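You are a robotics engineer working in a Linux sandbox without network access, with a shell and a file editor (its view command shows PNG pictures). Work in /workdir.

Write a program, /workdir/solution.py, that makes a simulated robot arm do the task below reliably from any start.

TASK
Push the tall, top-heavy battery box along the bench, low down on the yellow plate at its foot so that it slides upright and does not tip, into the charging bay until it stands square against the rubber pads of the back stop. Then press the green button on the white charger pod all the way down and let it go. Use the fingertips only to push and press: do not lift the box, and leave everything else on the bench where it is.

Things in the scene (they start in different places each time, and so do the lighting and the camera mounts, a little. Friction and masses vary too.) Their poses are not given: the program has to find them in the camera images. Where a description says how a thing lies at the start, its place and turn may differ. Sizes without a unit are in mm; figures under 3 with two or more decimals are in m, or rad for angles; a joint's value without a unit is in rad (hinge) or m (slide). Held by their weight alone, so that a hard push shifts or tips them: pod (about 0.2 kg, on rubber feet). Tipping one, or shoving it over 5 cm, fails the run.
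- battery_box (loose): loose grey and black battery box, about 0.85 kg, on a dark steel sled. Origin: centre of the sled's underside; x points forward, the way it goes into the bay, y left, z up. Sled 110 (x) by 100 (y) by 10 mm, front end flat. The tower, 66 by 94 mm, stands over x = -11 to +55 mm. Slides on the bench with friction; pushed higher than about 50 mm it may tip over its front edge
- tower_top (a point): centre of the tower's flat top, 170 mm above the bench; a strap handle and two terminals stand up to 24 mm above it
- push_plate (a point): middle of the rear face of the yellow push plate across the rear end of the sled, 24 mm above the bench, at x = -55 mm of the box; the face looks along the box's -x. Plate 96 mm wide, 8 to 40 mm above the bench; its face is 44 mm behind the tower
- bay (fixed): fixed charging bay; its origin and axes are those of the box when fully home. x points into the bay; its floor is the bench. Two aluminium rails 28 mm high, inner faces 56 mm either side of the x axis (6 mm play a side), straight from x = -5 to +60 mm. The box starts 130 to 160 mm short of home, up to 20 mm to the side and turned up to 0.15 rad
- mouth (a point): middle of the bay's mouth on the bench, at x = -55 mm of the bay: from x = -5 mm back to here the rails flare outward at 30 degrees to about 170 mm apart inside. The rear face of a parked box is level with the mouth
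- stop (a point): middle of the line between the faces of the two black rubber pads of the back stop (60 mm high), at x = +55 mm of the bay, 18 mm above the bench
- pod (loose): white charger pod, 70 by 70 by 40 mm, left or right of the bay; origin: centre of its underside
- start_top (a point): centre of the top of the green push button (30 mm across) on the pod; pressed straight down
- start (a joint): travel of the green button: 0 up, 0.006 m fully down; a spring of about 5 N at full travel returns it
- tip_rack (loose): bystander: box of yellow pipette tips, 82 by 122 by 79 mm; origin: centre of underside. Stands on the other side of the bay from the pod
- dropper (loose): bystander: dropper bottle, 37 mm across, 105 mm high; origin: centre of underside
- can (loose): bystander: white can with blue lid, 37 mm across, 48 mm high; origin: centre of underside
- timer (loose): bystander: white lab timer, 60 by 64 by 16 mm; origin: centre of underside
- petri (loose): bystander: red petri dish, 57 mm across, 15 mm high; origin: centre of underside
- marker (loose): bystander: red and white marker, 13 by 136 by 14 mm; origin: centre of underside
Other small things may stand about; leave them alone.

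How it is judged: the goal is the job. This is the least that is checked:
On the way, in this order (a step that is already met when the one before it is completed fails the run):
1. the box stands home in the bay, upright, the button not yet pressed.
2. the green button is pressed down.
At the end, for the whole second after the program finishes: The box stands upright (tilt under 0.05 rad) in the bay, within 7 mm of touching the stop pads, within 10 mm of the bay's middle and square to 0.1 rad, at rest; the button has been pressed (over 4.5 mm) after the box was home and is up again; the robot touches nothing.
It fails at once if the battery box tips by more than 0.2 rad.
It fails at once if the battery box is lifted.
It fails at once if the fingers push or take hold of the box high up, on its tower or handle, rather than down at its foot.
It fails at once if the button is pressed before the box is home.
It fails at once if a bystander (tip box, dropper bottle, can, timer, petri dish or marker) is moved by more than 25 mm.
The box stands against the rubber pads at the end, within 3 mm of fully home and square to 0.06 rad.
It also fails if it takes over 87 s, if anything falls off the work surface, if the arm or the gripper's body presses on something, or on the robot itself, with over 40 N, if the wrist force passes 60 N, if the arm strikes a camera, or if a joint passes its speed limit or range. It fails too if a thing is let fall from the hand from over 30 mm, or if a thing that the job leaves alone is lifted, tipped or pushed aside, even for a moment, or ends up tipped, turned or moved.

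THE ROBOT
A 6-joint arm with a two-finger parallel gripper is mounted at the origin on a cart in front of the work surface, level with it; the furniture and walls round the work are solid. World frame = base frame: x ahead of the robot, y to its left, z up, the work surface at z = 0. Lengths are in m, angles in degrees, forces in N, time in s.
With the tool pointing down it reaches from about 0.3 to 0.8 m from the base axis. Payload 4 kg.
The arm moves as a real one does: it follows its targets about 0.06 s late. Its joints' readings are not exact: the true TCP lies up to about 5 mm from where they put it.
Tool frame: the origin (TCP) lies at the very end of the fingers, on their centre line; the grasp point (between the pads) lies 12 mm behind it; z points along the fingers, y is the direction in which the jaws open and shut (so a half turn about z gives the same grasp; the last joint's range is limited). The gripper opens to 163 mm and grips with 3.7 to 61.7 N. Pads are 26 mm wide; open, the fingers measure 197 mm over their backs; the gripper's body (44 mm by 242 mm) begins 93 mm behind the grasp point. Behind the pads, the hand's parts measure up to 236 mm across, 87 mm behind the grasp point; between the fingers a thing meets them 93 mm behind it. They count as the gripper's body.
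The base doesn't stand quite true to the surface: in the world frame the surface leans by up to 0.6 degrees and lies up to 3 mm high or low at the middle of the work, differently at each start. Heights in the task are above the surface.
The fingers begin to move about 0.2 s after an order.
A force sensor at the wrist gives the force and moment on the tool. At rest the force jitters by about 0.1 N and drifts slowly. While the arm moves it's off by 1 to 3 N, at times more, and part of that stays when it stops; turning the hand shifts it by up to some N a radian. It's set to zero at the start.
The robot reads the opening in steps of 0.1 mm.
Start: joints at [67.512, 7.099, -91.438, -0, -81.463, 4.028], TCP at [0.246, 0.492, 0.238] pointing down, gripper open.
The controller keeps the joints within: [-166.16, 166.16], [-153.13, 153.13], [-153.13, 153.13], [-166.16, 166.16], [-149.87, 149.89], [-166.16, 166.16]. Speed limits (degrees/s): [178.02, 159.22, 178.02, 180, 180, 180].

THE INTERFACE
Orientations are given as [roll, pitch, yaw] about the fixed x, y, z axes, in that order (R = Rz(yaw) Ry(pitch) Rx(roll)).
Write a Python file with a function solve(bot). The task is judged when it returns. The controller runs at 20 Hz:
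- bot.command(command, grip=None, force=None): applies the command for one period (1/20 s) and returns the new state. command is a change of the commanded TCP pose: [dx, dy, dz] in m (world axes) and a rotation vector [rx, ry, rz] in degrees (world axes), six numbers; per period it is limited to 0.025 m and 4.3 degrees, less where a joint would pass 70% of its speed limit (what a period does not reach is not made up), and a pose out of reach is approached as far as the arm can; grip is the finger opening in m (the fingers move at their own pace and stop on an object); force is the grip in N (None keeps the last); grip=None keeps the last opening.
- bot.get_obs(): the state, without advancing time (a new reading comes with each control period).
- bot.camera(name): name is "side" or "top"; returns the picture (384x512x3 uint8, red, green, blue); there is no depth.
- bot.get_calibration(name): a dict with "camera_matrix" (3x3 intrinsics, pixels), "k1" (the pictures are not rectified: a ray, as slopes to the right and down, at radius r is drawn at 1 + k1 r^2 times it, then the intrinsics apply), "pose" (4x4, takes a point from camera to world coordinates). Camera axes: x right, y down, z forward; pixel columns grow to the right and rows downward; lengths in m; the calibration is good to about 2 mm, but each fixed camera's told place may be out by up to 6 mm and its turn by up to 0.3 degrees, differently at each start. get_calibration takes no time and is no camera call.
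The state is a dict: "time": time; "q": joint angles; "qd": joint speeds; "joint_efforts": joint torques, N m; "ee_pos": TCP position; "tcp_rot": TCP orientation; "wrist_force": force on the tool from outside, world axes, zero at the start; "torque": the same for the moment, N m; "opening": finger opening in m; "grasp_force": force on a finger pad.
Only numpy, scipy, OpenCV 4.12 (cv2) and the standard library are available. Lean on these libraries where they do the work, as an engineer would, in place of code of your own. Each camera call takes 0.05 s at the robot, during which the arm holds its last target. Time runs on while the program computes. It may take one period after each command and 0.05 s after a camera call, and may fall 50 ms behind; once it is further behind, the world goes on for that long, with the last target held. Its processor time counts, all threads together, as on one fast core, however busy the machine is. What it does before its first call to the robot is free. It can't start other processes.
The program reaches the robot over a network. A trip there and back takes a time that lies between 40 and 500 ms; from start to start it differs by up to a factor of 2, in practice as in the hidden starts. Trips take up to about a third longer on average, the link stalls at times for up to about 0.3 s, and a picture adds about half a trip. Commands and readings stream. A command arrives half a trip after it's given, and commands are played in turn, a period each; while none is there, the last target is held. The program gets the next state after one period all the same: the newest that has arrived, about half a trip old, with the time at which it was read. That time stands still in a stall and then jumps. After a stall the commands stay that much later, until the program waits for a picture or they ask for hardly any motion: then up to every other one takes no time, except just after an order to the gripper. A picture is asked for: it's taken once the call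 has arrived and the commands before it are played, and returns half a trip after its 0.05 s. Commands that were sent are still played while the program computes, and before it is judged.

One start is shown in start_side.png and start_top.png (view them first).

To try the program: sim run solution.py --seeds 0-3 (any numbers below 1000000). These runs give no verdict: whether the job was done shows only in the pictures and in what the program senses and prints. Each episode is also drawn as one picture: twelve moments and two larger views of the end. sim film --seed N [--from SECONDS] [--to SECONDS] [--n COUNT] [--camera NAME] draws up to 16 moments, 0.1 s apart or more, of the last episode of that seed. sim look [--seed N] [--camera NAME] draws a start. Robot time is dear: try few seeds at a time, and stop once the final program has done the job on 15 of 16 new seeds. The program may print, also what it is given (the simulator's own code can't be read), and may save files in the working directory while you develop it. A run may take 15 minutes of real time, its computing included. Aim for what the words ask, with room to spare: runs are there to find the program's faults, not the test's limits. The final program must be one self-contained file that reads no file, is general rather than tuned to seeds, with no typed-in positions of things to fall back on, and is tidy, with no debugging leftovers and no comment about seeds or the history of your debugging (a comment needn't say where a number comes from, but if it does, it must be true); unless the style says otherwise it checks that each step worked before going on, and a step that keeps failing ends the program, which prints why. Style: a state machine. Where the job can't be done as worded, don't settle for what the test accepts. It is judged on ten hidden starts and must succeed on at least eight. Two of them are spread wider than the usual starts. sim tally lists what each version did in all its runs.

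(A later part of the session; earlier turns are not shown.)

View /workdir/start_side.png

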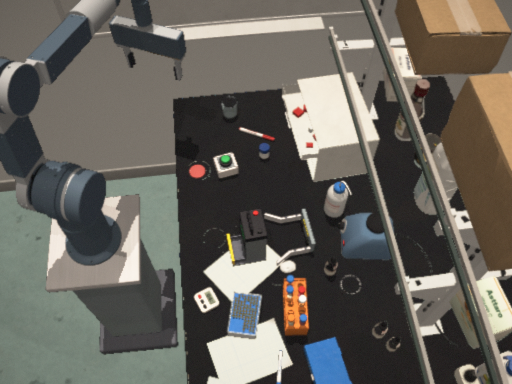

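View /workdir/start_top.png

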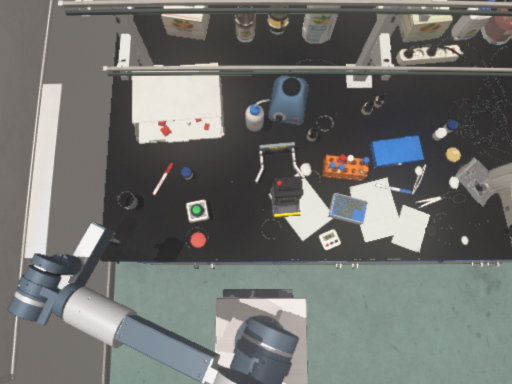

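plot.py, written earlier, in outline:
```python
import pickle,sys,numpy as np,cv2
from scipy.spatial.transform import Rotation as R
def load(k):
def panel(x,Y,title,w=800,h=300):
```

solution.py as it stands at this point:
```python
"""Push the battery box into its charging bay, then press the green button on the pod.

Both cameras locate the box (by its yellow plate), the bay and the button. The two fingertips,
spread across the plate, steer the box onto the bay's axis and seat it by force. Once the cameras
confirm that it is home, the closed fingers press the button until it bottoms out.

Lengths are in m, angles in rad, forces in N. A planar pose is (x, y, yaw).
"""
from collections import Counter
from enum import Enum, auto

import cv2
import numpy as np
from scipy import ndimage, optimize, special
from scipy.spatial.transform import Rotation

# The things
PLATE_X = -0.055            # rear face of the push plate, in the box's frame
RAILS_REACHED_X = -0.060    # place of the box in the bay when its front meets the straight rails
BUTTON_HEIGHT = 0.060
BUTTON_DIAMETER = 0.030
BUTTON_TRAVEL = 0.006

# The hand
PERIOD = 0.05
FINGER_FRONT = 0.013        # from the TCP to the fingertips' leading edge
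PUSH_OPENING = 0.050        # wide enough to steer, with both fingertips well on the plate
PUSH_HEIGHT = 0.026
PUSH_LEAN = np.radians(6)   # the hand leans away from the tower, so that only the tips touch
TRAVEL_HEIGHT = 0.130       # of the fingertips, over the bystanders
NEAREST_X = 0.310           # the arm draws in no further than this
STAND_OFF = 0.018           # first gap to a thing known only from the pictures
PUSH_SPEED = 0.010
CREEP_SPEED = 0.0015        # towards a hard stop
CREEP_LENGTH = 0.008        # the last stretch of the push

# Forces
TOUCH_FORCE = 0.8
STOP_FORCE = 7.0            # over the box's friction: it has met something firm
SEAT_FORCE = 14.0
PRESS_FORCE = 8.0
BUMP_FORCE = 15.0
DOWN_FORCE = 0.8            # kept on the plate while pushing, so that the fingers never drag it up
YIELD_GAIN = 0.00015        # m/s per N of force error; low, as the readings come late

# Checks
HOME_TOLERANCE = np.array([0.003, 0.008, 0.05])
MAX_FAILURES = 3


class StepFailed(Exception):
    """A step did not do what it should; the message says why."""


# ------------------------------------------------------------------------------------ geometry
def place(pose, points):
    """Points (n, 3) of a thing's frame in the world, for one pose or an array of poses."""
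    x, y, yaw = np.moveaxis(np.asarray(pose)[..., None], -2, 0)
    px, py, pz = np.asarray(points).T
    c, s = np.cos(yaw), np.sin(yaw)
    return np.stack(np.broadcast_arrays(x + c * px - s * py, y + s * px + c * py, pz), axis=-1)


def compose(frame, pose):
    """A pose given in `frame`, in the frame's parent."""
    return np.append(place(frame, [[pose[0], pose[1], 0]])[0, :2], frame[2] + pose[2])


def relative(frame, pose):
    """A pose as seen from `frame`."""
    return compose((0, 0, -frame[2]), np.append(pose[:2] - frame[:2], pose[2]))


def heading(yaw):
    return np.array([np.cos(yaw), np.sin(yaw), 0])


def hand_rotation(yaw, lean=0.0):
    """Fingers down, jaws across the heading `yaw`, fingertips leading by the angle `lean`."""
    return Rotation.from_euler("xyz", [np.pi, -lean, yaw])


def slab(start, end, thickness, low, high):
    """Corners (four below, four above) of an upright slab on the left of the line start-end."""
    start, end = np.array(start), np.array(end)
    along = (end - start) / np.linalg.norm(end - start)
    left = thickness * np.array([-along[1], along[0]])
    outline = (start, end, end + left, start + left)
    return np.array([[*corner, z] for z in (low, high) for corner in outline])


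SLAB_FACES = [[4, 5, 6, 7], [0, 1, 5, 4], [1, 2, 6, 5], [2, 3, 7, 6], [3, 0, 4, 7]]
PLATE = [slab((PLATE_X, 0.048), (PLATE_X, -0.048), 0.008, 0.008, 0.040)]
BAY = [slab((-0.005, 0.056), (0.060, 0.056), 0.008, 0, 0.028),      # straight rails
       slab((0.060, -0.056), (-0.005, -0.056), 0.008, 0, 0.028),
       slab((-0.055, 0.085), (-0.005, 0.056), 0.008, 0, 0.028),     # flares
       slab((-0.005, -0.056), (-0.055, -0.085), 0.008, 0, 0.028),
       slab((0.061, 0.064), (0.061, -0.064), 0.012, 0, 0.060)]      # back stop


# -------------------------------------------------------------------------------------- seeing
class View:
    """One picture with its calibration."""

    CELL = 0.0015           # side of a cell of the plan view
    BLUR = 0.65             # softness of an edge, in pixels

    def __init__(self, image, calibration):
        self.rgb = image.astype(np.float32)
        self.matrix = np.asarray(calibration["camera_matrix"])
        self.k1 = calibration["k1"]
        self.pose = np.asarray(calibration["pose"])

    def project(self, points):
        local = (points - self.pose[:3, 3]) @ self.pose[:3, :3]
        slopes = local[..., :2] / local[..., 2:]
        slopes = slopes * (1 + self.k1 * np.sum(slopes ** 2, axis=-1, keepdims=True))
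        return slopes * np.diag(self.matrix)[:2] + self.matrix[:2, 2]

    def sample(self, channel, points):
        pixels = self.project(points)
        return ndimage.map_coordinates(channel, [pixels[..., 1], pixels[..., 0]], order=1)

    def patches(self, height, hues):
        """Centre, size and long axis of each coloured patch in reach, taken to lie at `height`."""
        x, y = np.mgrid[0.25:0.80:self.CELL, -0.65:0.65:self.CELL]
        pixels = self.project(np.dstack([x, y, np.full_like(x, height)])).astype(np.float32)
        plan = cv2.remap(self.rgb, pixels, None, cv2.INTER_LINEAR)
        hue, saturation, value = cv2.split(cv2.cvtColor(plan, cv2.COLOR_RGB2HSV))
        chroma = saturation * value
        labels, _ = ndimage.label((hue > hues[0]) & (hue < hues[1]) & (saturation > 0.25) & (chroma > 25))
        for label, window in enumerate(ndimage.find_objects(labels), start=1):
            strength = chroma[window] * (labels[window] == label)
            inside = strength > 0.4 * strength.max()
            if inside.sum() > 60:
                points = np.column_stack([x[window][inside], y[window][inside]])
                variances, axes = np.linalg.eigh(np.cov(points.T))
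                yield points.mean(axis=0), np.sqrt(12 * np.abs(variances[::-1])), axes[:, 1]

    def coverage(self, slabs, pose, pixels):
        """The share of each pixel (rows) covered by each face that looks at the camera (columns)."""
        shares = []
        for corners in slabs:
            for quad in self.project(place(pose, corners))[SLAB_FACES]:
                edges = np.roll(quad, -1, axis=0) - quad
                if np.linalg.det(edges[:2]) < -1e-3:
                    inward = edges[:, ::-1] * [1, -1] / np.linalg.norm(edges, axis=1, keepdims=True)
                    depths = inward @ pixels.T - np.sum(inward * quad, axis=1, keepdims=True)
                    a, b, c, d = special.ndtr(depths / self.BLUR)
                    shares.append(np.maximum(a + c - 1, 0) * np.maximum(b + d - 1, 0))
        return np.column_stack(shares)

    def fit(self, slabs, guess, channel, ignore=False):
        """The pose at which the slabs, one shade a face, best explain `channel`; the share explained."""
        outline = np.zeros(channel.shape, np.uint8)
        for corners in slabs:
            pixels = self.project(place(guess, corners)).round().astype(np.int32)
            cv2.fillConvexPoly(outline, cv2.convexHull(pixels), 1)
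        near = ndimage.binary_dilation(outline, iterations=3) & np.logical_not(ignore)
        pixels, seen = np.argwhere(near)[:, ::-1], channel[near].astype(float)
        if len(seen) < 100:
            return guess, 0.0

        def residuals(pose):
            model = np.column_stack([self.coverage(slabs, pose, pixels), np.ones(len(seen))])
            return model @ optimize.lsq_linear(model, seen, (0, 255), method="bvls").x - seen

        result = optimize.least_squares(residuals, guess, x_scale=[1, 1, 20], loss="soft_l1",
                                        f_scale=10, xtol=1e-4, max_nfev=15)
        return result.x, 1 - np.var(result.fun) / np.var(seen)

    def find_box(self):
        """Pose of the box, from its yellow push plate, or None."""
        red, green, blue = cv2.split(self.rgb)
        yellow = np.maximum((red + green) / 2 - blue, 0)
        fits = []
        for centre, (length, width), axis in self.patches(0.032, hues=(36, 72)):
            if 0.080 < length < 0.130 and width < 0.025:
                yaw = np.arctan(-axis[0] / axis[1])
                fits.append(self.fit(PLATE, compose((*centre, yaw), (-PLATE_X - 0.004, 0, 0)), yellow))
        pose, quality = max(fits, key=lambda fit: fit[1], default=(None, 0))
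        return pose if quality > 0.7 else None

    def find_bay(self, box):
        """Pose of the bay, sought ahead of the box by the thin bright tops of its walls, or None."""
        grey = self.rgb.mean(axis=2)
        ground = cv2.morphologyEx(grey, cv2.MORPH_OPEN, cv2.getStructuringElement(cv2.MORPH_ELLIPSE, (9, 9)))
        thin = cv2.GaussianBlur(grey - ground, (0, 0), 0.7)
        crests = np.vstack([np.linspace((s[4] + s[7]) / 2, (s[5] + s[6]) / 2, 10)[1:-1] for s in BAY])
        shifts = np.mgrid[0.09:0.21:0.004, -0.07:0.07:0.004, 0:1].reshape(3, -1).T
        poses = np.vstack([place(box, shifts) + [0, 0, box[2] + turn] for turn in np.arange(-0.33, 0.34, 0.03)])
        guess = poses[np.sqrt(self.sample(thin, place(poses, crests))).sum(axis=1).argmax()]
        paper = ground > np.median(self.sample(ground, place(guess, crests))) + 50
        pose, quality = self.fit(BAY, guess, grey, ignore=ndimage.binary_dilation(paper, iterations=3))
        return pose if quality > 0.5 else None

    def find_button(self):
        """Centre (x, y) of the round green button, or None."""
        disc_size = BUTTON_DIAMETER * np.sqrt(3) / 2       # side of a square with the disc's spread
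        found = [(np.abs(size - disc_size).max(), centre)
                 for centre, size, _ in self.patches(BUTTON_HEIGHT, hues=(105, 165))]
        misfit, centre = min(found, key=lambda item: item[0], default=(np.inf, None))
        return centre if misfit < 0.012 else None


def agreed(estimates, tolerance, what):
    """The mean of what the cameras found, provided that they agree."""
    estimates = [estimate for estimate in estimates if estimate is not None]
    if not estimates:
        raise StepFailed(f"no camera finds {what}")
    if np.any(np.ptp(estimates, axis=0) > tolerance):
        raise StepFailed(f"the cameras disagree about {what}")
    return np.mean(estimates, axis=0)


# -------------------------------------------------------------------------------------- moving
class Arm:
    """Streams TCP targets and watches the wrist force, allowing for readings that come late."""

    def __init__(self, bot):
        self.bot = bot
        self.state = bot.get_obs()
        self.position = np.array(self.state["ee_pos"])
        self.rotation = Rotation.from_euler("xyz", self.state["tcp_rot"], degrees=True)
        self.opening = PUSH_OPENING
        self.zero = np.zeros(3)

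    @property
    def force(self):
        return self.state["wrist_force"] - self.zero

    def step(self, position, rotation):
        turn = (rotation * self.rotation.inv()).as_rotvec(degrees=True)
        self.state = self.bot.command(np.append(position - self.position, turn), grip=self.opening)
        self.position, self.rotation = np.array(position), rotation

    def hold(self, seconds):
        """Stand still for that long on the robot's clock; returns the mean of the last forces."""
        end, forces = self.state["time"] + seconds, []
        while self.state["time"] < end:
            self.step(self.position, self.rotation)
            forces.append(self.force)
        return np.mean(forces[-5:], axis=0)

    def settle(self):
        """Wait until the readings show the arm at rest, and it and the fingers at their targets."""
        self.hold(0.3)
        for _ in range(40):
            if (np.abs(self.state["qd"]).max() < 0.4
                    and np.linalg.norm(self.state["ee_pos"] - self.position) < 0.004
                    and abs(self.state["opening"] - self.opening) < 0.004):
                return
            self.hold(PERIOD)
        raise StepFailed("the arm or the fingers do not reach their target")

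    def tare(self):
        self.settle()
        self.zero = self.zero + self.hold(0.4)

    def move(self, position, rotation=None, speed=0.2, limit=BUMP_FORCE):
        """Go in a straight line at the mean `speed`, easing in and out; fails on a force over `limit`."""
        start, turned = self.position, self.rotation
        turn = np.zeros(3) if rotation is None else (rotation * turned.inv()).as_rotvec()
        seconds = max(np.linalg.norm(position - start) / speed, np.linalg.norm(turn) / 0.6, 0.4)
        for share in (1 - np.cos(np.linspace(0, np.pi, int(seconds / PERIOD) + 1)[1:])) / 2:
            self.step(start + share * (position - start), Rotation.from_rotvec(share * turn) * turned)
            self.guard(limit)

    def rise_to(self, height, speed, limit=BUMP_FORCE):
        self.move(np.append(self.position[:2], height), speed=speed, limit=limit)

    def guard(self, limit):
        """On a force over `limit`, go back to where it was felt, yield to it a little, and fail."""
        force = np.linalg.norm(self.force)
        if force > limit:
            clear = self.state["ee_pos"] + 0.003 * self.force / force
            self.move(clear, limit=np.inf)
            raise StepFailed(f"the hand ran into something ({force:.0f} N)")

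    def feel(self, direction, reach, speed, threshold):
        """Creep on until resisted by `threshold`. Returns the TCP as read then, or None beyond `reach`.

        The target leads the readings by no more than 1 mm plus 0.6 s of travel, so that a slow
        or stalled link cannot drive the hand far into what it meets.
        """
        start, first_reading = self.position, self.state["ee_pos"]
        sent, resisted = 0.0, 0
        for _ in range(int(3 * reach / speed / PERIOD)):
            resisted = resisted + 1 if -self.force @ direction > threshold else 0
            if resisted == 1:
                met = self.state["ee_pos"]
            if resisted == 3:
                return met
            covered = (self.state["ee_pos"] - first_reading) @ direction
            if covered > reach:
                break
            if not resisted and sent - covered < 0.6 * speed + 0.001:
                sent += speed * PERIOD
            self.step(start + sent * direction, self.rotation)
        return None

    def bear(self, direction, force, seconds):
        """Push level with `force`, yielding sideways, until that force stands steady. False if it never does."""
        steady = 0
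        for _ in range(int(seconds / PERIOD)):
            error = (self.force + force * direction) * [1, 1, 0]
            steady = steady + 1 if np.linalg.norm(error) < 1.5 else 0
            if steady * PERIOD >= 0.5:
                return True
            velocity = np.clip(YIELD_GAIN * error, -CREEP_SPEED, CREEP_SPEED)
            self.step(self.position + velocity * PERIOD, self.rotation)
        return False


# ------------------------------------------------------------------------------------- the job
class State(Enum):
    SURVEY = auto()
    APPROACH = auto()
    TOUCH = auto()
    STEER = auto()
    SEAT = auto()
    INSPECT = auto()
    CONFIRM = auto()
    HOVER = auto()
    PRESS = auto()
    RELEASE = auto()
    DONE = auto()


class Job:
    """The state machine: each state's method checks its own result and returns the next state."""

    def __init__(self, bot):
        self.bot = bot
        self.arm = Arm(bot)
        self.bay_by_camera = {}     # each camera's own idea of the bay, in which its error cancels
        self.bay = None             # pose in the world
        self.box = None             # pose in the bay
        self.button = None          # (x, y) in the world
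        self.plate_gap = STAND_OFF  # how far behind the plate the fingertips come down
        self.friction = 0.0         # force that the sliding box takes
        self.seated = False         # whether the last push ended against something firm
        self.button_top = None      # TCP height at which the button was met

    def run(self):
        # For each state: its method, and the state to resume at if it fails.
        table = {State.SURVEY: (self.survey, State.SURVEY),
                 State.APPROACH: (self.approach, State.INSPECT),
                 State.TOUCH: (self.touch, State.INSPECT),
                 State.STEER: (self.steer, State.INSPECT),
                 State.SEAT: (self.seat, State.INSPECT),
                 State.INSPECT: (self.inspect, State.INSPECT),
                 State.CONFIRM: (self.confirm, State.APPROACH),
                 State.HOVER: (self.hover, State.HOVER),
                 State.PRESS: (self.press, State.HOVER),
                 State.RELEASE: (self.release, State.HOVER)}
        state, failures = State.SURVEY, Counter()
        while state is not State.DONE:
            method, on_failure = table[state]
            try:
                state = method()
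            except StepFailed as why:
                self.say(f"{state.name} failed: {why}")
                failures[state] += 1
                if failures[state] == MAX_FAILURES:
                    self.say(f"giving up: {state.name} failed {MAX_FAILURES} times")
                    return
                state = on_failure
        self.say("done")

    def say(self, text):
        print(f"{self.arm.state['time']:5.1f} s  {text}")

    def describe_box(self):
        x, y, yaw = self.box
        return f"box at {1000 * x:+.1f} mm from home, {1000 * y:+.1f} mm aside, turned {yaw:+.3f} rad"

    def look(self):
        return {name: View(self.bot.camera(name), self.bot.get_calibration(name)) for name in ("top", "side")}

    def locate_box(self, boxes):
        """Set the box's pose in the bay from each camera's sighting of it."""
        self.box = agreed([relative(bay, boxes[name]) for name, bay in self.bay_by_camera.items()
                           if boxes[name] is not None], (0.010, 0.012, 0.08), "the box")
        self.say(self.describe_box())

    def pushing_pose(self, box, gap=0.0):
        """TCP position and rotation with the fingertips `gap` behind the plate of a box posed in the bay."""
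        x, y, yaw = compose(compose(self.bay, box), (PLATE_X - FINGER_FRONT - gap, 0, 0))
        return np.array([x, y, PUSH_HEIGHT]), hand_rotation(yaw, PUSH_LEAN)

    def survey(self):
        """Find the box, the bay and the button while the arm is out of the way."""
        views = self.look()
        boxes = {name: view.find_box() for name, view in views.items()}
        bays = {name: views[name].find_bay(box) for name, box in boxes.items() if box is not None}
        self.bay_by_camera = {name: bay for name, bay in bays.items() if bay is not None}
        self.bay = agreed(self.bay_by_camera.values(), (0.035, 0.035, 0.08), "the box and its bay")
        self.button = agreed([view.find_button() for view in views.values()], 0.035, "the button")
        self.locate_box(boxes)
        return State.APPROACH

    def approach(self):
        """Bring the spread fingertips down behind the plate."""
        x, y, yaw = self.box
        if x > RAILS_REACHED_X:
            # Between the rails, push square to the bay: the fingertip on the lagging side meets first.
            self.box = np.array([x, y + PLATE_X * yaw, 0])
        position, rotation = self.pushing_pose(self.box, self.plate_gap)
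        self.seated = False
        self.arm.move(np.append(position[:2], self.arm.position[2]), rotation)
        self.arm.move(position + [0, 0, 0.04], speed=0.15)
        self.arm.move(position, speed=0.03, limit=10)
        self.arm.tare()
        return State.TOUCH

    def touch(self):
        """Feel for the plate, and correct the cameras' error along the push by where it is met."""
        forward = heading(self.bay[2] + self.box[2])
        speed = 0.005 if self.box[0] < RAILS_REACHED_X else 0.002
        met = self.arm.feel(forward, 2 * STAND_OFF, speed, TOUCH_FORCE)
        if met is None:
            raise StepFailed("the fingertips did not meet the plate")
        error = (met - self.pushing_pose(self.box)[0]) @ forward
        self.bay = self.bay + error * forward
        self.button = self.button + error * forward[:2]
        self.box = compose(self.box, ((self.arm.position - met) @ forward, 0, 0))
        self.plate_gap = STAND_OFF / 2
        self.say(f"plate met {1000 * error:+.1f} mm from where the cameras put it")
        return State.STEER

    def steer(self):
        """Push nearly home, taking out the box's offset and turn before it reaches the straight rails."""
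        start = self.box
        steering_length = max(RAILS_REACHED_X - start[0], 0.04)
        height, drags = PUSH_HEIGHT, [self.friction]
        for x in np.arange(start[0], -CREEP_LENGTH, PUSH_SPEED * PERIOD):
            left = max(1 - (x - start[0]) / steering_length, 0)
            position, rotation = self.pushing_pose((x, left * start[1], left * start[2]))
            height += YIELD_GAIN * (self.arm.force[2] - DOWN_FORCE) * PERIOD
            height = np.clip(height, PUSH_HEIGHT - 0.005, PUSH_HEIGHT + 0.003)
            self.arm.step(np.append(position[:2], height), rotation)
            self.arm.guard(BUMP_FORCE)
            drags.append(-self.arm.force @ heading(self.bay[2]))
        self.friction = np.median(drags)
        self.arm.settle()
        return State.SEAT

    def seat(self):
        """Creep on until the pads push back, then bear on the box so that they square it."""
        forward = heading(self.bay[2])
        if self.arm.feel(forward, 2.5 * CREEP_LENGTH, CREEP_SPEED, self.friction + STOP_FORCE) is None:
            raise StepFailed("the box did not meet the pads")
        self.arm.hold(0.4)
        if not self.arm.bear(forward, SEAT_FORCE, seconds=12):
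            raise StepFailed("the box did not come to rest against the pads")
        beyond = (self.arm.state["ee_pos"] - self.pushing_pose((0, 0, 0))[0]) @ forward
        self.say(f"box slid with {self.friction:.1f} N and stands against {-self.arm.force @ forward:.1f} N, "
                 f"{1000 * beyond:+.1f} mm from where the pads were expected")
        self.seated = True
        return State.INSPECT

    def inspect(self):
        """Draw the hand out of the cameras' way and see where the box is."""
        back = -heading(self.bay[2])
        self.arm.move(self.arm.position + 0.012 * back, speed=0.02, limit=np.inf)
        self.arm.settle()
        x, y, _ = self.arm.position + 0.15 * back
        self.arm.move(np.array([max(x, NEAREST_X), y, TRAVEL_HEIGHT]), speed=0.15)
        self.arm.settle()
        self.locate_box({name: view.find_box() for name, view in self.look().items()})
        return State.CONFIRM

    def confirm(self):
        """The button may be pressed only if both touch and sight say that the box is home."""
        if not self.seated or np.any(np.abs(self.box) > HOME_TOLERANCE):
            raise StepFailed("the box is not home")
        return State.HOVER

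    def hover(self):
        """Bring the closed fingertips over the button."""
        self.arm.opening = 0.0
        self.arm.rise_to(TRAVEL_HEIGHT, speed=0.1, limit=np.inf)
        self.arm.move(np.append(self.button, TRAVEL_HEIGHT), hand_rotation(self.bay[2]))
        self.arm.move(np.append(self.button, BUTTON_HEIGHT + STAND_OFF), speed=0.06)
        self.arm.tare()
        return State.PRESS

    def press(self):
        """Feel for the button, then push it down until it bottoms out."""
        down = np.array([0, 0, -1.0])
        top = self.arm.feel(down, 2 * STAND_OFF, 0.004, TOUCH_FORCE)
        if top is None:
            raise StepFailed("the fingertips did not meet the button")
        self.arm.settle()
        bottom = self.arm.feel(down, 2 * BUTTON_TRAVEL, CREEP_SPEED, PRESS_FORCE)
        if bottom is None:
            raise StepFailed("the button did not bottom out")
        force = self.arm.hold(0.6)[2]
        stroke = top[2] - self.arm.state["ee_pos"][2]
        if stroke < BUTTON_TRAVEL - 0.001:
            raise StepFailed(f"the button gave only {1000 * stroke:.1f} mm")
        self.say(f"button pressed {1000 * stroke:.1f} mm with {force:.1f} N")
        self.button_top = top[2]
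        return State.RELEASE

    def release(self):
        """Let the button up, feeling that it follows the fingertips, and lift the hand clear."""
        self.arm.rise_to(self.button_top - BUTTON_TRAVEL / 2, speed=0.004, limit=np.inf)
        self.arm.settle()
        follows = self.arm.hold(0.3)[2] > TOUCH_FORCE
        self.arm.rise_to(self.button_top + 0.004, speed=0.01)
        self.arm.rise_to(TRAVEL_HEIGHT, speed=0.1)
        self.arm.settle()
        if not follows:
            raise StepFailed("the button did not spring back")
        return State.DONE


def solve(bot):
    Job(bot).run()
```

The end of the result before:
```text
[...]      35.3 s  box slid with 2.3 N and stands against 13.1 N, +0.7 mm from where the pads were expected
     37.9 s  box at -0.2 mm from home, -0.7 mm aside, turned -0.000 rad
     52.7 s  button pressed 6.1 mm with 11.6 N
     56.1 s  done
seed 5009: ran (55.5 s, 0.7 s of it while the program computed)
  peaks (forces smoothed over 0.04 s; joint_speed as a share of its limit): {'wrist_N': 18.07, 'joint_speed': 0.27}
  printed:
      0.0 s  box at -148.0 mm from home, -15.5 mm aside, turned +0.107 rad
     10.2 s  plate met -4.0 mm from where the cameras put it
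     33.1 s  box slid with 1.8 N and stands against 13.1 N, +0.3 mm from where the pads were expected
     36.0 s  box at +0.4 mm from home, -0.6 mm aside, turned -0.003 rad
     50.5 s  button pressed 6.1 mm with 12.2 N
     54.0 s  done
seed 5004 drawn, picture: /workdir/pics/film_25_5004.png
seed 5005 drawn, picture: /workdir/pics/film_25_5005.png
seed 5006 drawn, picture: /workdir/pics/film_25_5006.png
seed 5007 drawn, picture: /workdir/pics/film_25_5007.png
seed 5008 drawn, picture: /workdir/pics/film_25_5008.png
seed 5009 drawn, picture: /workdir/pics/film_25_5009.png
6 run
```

```bash
cd /workdir; cat solution.py wrap.txt > dev.py; sim run dev.py --seeds 5006 | grep -v drawn; python3 -c "
from plot import *
L=load(12);t=L['t'];A=(t>26)&(t<45)
cv2.imwrite('pics/plot.png',np.vstack([panel(t[A],L['f'][A],'F',1300),panel(t[A],(L['c'][A]-L['c'][A][-60])[:,:2].clip(-.002,.002)*1e3,'cmd',1300),panel(t[A],(L['p'][A]-L['p'][A][-60])[:,:2].clip(-.002,.002)*1e3,'pos',1300),panel(t,L['f'],'F',1300)]))"
```

View /workdir/pics/plot.png

```text
seed 5006: ran (66.58 s, 0.68 s of it while the program computed)
  peaks (forces smoothed over 0.04 s; joint_speed as a share of its limit): {'wrist_N': 19.9, 'joint_speed': 0.28}
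  printed:
      0.0 s  box at -145.3 mm from home, +8.4 mm aside, turned +0.011 rad
     11.4 s  plate met +1.7 mm from where the cameras put it
     44.2 s  box slid with 2.2 N and stands against 14.3 N, +0.9 mm from where the pads were expected
     46.8 s  box at +0.4 mm from home, -1.6 mm aside, turned -0.002 rad
     61.7 s  button pressed 6.2 mm with 11.2 N
     65.1 s  done
    saved 12
1 run
```

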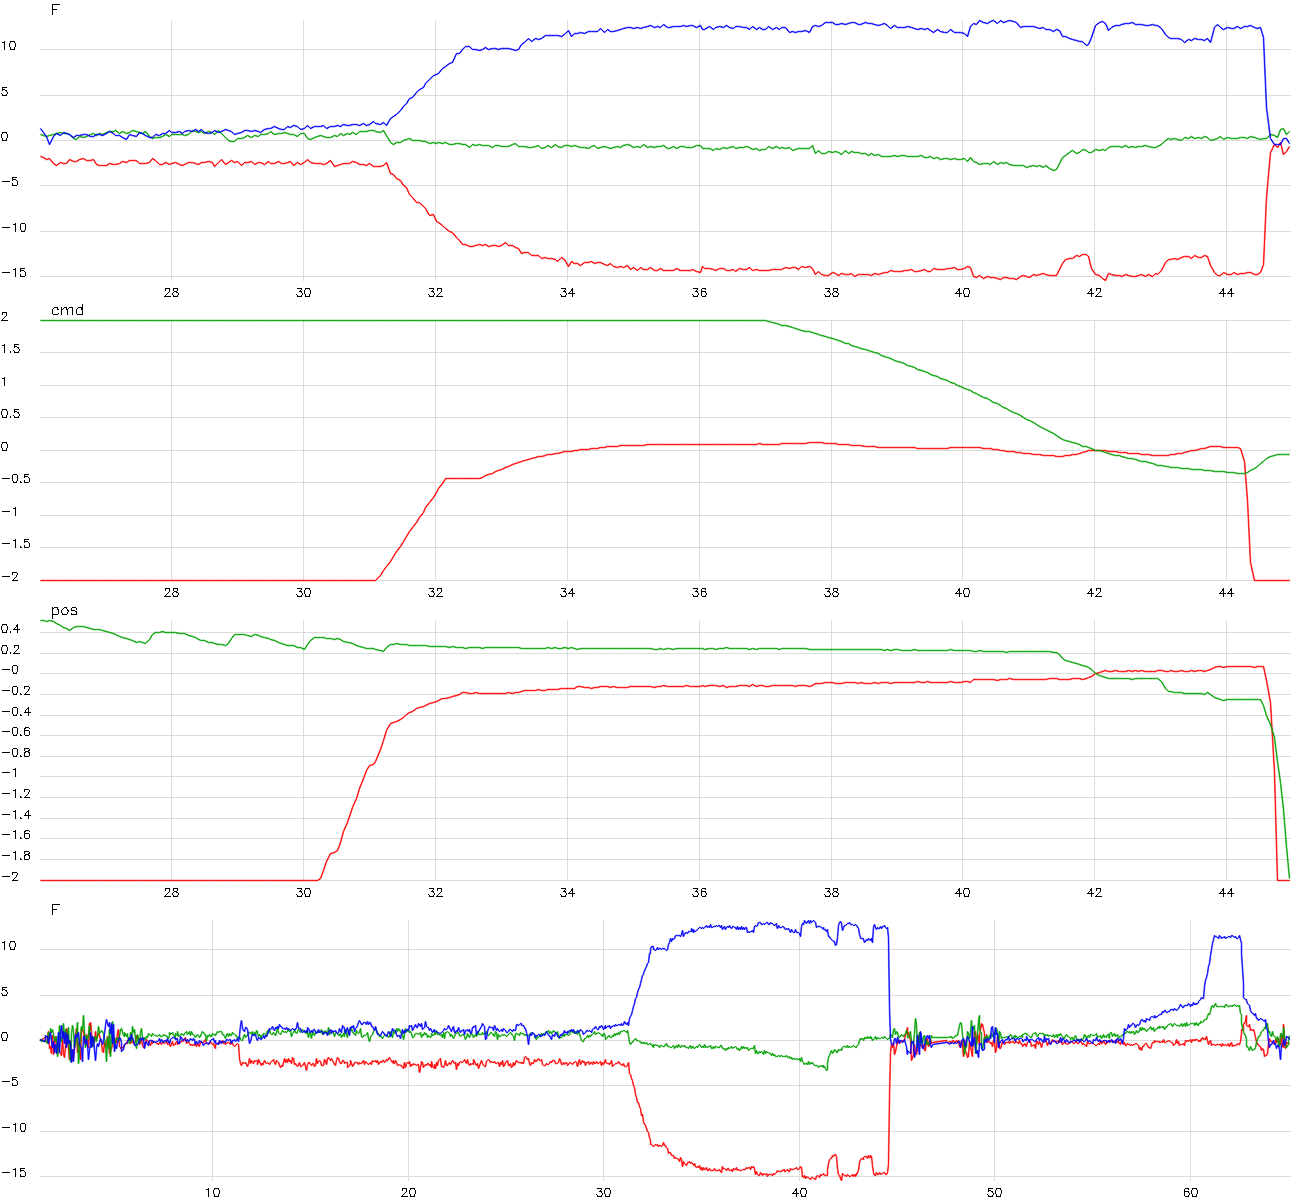

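```bash
cd /workdir; python3 - <<'E'
s=open('solution.py').read()
def rep(a,b):
    global s
    assert s.count(a)==1,a
    s=s.replace(a,b)
rep("np.linalg.norm(error) < 1.5 else","np.linalg.norm(error) < force / 4 else")
rep('"""Push level with `force`, yielding sideways, until that force stands steady. False if it never does."""','"""Push level, yielding sideways, until `force` stands steady to within a quarter; False if it never does."""')
open('solution.py','w').write(s)
E
cat solution.py wrap.txt > fault.py; cat >> fault.py <<'E'
_steer=Job.steer
def steer(self):
    if not hasattr(self,'once'):
        self.once=1
        w=compose(self.bay,self.box); self.bay=compose(self.bay,(0,.012,0)); self.box=relative(self.bay,w)
    return _steer(self)
Job.steer=steer
E
sim run fault.py --seeds 22 | grep -v drawn; sim run solution.py --seeds 5006 | grep -v drawn; sim run solution.py --seeds 7000-7003 | grep -v drawn
```

```text
seed 22: ran (57.78 s, 0.53 s of it while the program computed)
  peaks (forces smoothed over 0.04 s; joint_speed as a share of its limit): {'wrist_N': 15.27, 'joint_speed': 0.27}
  printed:
      0.0 s  box at -146.0 mm from home, +19.4 mm aside, turned +0.104 rad
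     10.8 s  plate met +1.3 mm from where the cameras put it
     35.4 s  box slid with 1.8 N and stands against 12.4 N, +0.4 mm from where the pads were expected
     38.0 s  box at -0.0 mm from home, +5.6 mm aside, turned -0.007 rad
     52.8 s  button pressed 6.2 mm with 12.0 N
     56.3 s  done
    saved 13
1 run
seed 5006: ran (55.57 s, 0.57 s of it while the program computed)
  peaks (forces smoothed over 0.04 s; joint_speed as a share of its limit): {'wrist_N': 15.75, 'joint_speed': 0.28}
  printed:
      0.0 s  box at -145.3 mm from home, +8.4 mm aside, turned +0.011 rad
     11.4 s  plate met +1.7 mm from where the cameras put it
     33.0 s  box slid with 2.2 N and stands against 11.1 N, +0.6 mm from where the pads were expected
     35.8 s  box at +0.1 mm from home, -1.3 mm aside, turned -0.009 rad
     50.6 s  button pressed 6.2 mm with 11.1 N
     54.1 s  done
1 run
seed 7000: ran (51.73 s, 0.7 s of it while the program computed)
  peaks (forces smoothed over 0.04 s; joint_speed as a share of its limit): {'wrist_N': 14.15, 'joint_speed': 0.27}
  printed:
      0.0 s  box at -142.7 mm from home, +7.5 mm aside, turned -0.053 rad
      9.2 s  plate met -5.2 mm from where the cameras put it
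     30.8 s  box slid with 2.2 N and stands against 10.7 N, +0.9 mm from where the pads were expected
     33.4 s  box at +0.3 mm from home, -1.4 mm aside, turned -0.005 rad
     46.9 s  button pressed 6.2 mm with 11.3 N
     50.3 s  done
seed 7001: ran (53.63 s, 0.69 s of it while the program computed)
  peaks (forces smoothed over 0.04 s; joint_speed as a share of its limit): {'wrist_N': 15.17, 'joint_speed': 0.26}
  printed:
      0.0 s  box at -153.9 mm from home, -4.6 mm aside, turned -0.101 rad
     11.0 s  plate met -0.0 mm from where the cameras put it
     33.4 s  box slid with 2.1 N and stands against 11.0 N, +0.2 mm from where the pads were expected
     35.9 s  box at +0.1 mm from home, -1.8 mm aside, turned -0.007 rad
     48.9 s  button pressed 6.2 mm with 11.4 N
     52.1 s  done
seed 7002: ran (56.54 s, 0.67 s of it while the program computed)
  peaks (forces smoothed over 0.04 s; joint_speed as a share of its limit): {'wrist_N': 14.84, 'joint_speed': 0.28}
  printed:
      0.0 s  box at -157.0 mm from home, -3.0 mm aside, turned +0.038 rad
     11.5 s  plate met +2.3 mm from where the cameras put it
     35.0 s  box slid with 1.8 N and stands against 11.7 N, +1.1 mm from where the pads were expected
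     37.8 s  box at +0.4 mm from home, -0.5 mm aside, turned -0.005 rad
     51.1 s  button pressed 6.1 mm with 12.9 N
     55.0 s  done
seed 7003: ran (50.73 s, 0.61 s of it while the program computed)
  peaks (forces smoothed over 0.04 s; joint_speed as a share of its limit): {'wrist_N': 15.43, 'joint_speed': 0.27}
  printed:
      0.0 s  box at -131.4 mm from home, +8.5 mm aside, turned +0.103 rad
     10.5 s  plate met -2.9 mm from where the cameras put it
     29.7 s  box slid with 2.3 N and stands against 11.6 N, -1.0 mm from where the pads were expected
     32.5 s  box at -0.1 mm from home, -1.2 mm aside, turned -0.003 rad
     45.6 s  button pressed 6.1 mm with 12.1 N
     49.2 s  done
4 run
```

```bash
cd /workdir; sim run solution.py --seeds 7004-7009 | grep -v drawn; sim run solution.py --seeds 7010-7015 | grep -v drawn; sim tally
python3 -c "
import cv2,glob,numpy as np
ims=[cv2.resize(cv2.imread(glob.glob('pics/film_*_%d.png'%s)[0])[790:1010,170:470],None,fx=1.5,fy=1.5,interpolation=cv2.INTER_CUBIC) for s in range(7000,7016)]
cv2.imwrite('pics/m.png',np.vstack([np.hstack(ims[i:i+4]) for i in range(0,16,4)]))"
```

View /workdir/pics/m.png

```text
seed 7004: ran (53.53 s, 0.57 s of it while the program computed)
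  peaks (forces smoothed over 0.04 s; joint_speed as a share of its limit): {'wrist_N': 15.32, 'joint_speed': 0.28}
  printed:
      0.0 s  box at -148.0 mm from home, +18.5 mm aside, turned +0.052 rad
     10.2 s  plate met -0.4 mm from where the cameras put it
     31.8 s  box slid with 1.7 N and stands against 10.8 N, -0.1 mm from where the pads were expected
     34.5 s  box at +0.2 mm from home, -1.0 mm aside, turned +0.002 rad
     48.7 s  button pressed 6.0 mm with 11.5 N
     52.0 s  done
seed 7005: ran (51.48 s, 0.62 s of it while the program computed)
  peaks (forces smoothed over 0.04 s; joint_speed as a share of its limit): {'wrist_N': 16.12, 'joint_speed': 0.28}
  printed:
      0.0 s  box at -150.6 mm from home, +11.6 mm aside, turned +0.099 rad
      9.9 s  plate met -4.5 mm from where the cameras put it
     31.3 s  box slid with 2.3 N and stands against 11.4 N, -0.6 mm from where the pads were expected
     33.9 s  box at -0.2 mm from home, -0.6 mm aside, turned -0.007 rad
     46.5 s  button pressed 6.0 mm with 12.0 N
     50.0 s  done
seed 7006: ran (55.88 s, 0.8 s of it while the program computed)
  peaks (forces smoothed over 0.04 s; joint_speed as a share of its limit): {'wrist_N': 15.99, 'joint_speed': 0.27}
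  printed:
      0.0 s  box at -154.2 mm from home, -18.5 mm aside, turned -0.032 rad
     10.3 s  plate met -4.5 mm from where the cameras put it
     34.1 s  box slid with 1.7 N and stands against 12.4 N, +1.5 mm from where the pads were expected
     36.7 s  box at +0.4 mm from home, -1.5 mm aside, turned -0.005 rad
     50.9 s  button pressed 6.1 mm with 11.2 N
     54.4 s  done
seed 7007: ran (54.95 s, 0.66 s of it while the program computed)
  peaks (forces smoothed over 0.04 s; joint_speed as a share of its limit): {'wrist_N': 14.82, 'joint_speed': 0.28}
  printed:
      0.0 s  box at -150.5 mm from home, +9.0 mm aside, turned -0.031 rad
     10.8 s  plate met -0.0 mm from where the cameras put it
     33.5 s  box slid with 1.7 N and stands against 11.0 N, +1.0 mm from where the pads were expected
     36.1 s  box at +0.2 mm from home, -1.9 mm aside, turned -0.008 rad
     49.6 s  button pressed 6.2 mm with 12.3 N
     53.4 s  done
seed 7008: ran (52.47 s, 0.59 s of it while the program computed)
  peaks (forces smoothed over 0.04 s; joint_speed as a share of its limit): {'wrist_N': 16.09, 'joint_speed': 0.28}
  printed:
      0.0 s  box at -135.8 mm from home, -5.3 mm aside, turned +0.098 rad
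     11.0 s  plate met +1.0 mm from where the cameras put it
     31.7 s  box slid with 1.9 N and stands against 10.9 N, +0.2 mm from where the pads were expected
     34.5 s  box at -0.6 mm from home, -0.6 mm aside, turned -0.012 rad
     47.4 s  button pressed 6.1 mm with 13.0 N
     50.9 s  done
seed 7009: ran (56.41 s, 0.56 s of it while the program computed)
  peaks (forces smoothed over 0.04 s; joint_speed as a share of its limit): {'wrist_N': 14.68, 'joint_speed': 0.28}
  printed:
      0.0 s  box at -148.4 mm from home, -17.1 mm aside, turned +0.120 rad
     12.4 s  plate met +6.1 mm from where the cameras put it
     34.2 s  box slid with 2.0 N and stands against 11.3 N, +0.5 mm from where the pads were expected
     37.0 s  box at +0.4 mm from home, -1.6 mm aside, turned -0.006 rad
     51.2 s  button pressed 6.2 mm with 12.8 N
     54.9 s  done
6 run
seed 7010: ran (51.68 s, 0.94 s of it while the program computed)
  peaks (forces smoothed over 0.04 s; joint_speed as a share of its limit): {'wrist_N': 16.4, 'joint_speed': 0.29}
  printed:
      0.0 s  box at -134.6 mm from home, +10.4 mm aside, turned -0.108 rad
     10.6 s  plate met -0.8 mm from where the cameras put it
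     31.1 s  box slid with 2.1 N and stands against 10.9 N, +0.6 mm from where the pads were expected
     33.9 s  box at +0.1 mm from home, -0.9 mm aside, turned -0.007 rad
     46.7 s  button pressed 6.2 mm with 12.2 N
     50.2 s  done
seed 7011: ran (51.39 s, 0.57 s of it while the program computed)
  peaks (forces smoothed over 0.04 s; joint_speed as a share of its limit): {'wrist_N': 15.9, 'joint_speed': 0.29}
  printed:
      0.0 s  box at -130.9 mm from home, +7.0 mm aside, turned -0.115 rad
     10.5 s  plate met -1.5 mm from where the cameras put it
     31.2 s  box slid with 1.7 N and stands against 11.9 N, +0.4 mm from where the pads were expected
     33.9 s  box at +0.2 mm from home, -2.3 mm aside, turned -0.011 rad
     46.5 s  button pressed 6.0 mm with 12.0 N
     49.9 s  done
seed 7012: ran (54.44 s, 0.66 s of it while the program computed)
  peaks (forces smoothed over 0.04 s; joint_speed as a share of its limit): {'wrist_N': 15.25, 'joint_speed': 0.26}
  printed:
      0.0 s  box at -148.6 mm from home, +18.5 mm aside, turned +0.126 rad
      9.9 s  plate met -3.8 mm from where the cameras put it
     32.3 s  box slid with 2.5 N and stands against 12.2 N, +0.9 mm from where the pads were expected
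     35.1 s  box at +0.6 mm from home, -2.0 mm aside, turned -0.006 rad
     49.3 s  button pressed 6.3 mm with 11.6 N
     52.9 s  done
seed 7013: ran (51.96 s, 0.65 s of it while the program computed)
  peaks (forces smoothed over 0.04 s; joint_speed as a share of its limit): {'wrist_N': 15.51, 'joint_speed': 0.27}
  printed:
      0.0 s  box at -155.8 mm from home, +13.3 mm aside, turned -0.151 rad
      9.0 s  plate met -8.3 mm from where the cameras put it
     31.2 s  box slid with 1.7 N and stands against 11.2 N, -0.3 mm from where the pads were expected
     34.0 s  box at -0.2 mm from home, -1.9 mm aside, turned -0.007 rad
     47.0 s  button pressed 6.2 mm with 13.2 N
     50.4 s  done
seed 7014: ran (54.92 s, 0.42 s of it while the program computed)
  peaks (forces smoothed over 0.04 s; joint_speed as a share of its limit): {'wrist_N': 17.15, 'joint_speed': 0.28}
  printed:
      0.0 s  box at -154.9 mm from home, +6.1 mm aside, turned -0.071 rad
     10.7 s  plate met +0.7 mm from where the cameras put it
     33.6 s  box slid with 2.2 N and stands against 12.3 N, +0.3 mm from where the pads were expected
     36.2 s  box at -0.1 mm from home, -0.4 mm aside, turned -0.006 rad
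     49.8 s  button pressed 6.2 mm with 11.2 N
     53.5 s  done
seed 7015: ran (55.73 s, 0.53 s of it while the program computed)
  peaks (forces smoothed over 0.04 s; joint_speed as a share of its limit): {'wrist_N': 15.61, 'joint_speed': 0.26}
  printed:
      0.0 s  box at -139.9 mm from home, +11.1 mm aside, turned -0.011 rad
     11.3 s  plate met +1.6 mm from where the cameras put it
     32.9 s  box slid with 1.8 N and stands against 11.5 N, +1.3 mm from where the pads were expected
     36.0 s  box at +0.8 mm from home, -1.2 mm aside, turned -0.006 rad
     50.6 s  button pressed 6.1 mm with 13.3 N
     54.2 s  done
6 run
versions 1-1: 2 runs
version 2, probe2.py: 1 runs, on seeds 0; peak wrist force 1 N, highest fall 0 mm, largest shift of a thing to be left alone 0 mm
version 3, dev.py: 1 runs, on seeds 0; peak wrist force 18 N, highest fall 0 mm, largest shift of a thing to be left alone 0 mm
version 4, dev.py: 4 runs, on seeds 1-3,20; peak wrist force 16 N, highest fall 0 mm, largest shift of a thing to be left alone 0 mm
version 5, dev.py: 3 runs, on seeds 16,58,61; peak wrist force 15 N, highest fall 0 mm, largest shift of a thing to be left alone 0 mm
version 6, fault.py: 1 runs, on seeds 22; peak wrist force 14 N, highest fall 0 mm, largest shift of a thing to be left alone 0 mm
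version 7, fault.py: 1 runs, on seeds 22; peak wrist force 17 N, highest fall 0 mm, largest shift of a thing to be left alone 0 mm
version 8, fault2.py: 1 runs, on seeds 71; peak wrist force 19 N, highest fall 0 mm, largest shift of a thing to be left alone 0 mm
version 9, dev.py: 1 runs, on seeds 40; peak wrist force 16 N, highest fall 0 mm, largest shift of a thing to be left alone 0 mm
version 10, solution.py: 10 runs, on seeds 5000-5009; peak wrist force 20 N, highest fall 0 mm, largest shift of a thing to be left alone 0 mm
version 11, dev.py: 1 runs, on seeds 5006; peak wrist force 20 N, highest fall 0 mm, largest shift of a thing to be left alone 0 mm
version 12, fault.py: 1 runs, on seeds 22; peak wrist force 15 N, highest fall 0 mm, largest shift of a thing to be left alone 0 mm
version 13, solution.py as it stands: 17 runs, on seeds 5006,7000-7015; peak wrist force 17 N, highest fall 0 mm, largest shift of a thing to be left alone 0 mm
```

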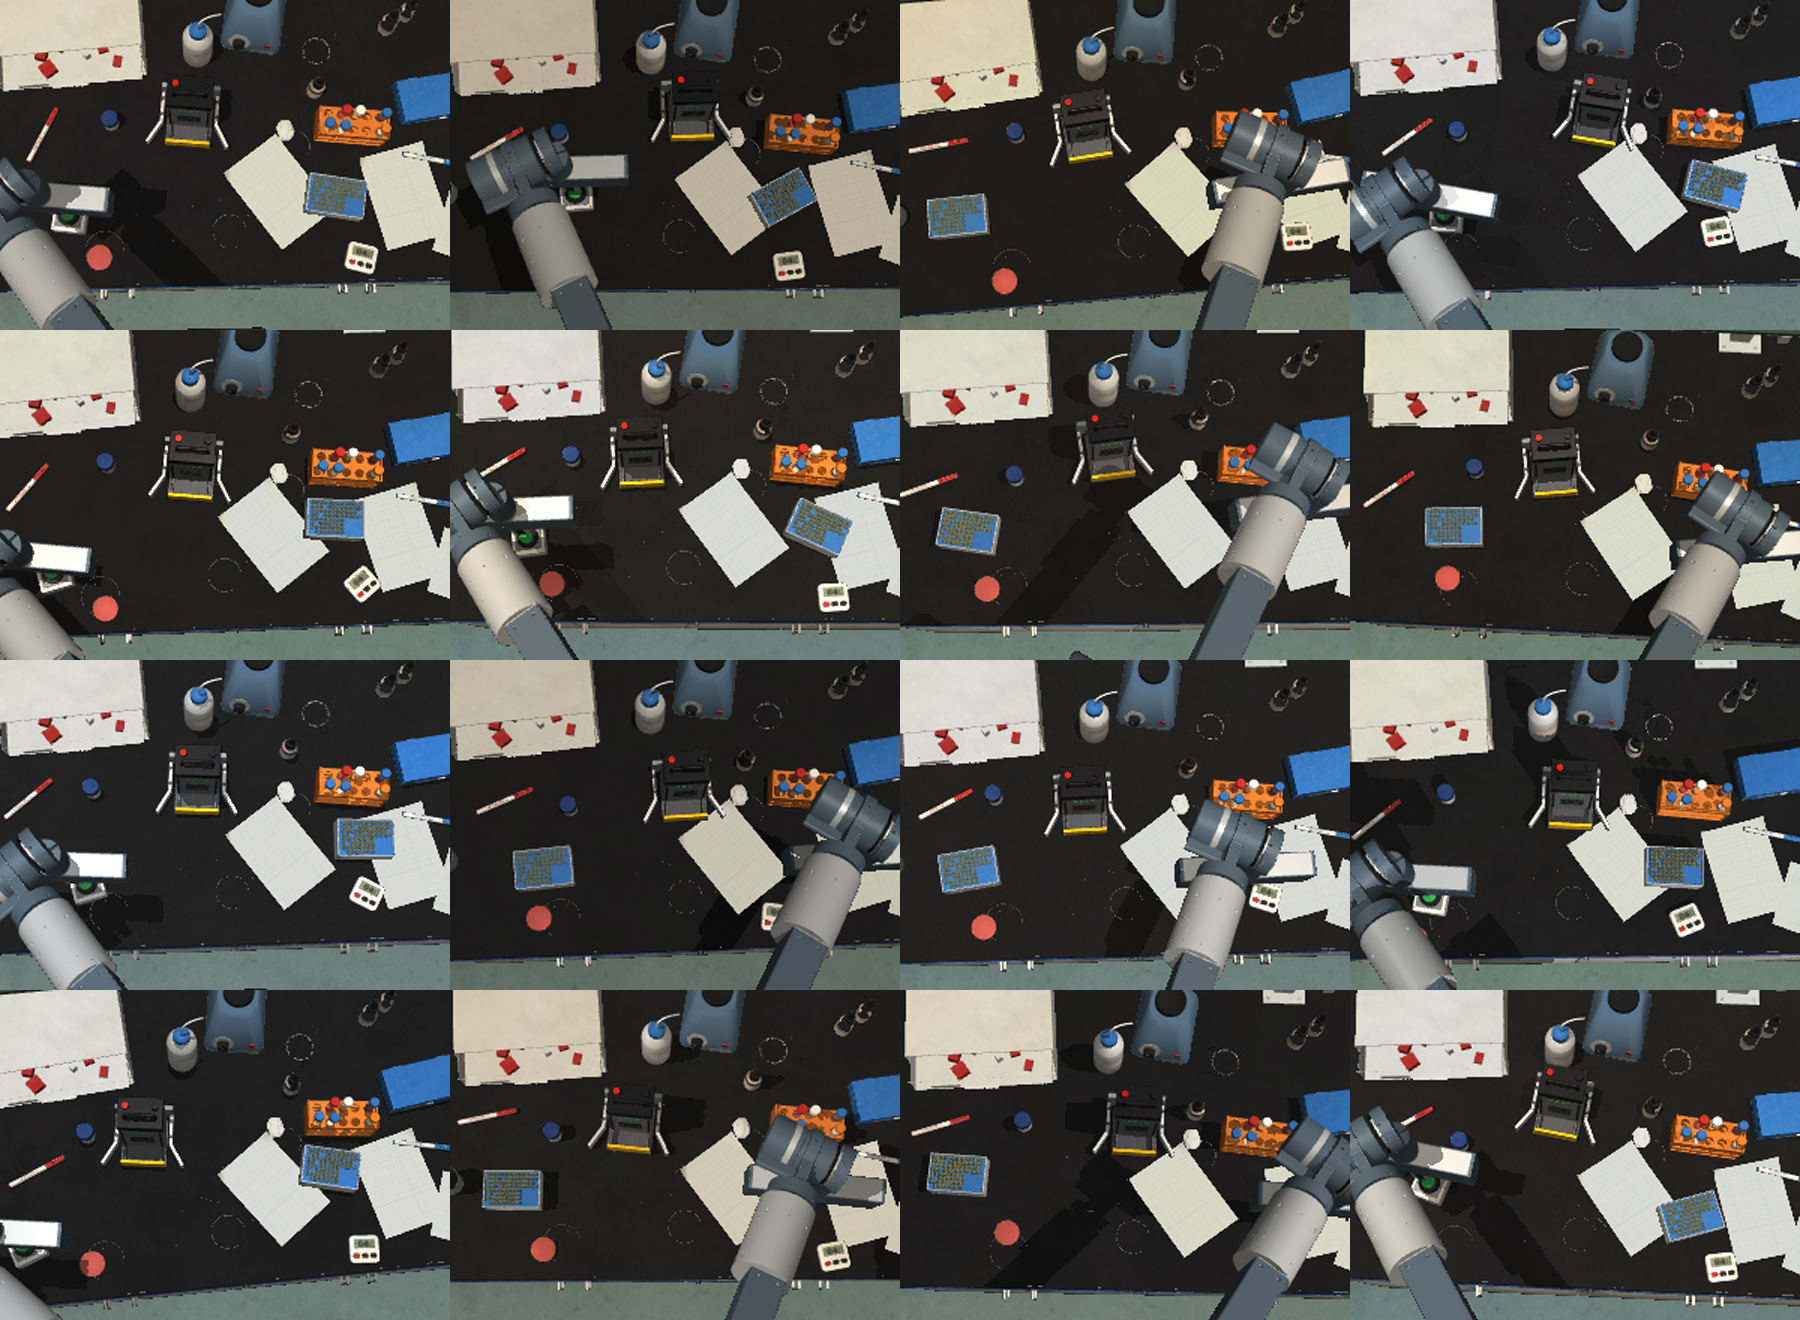

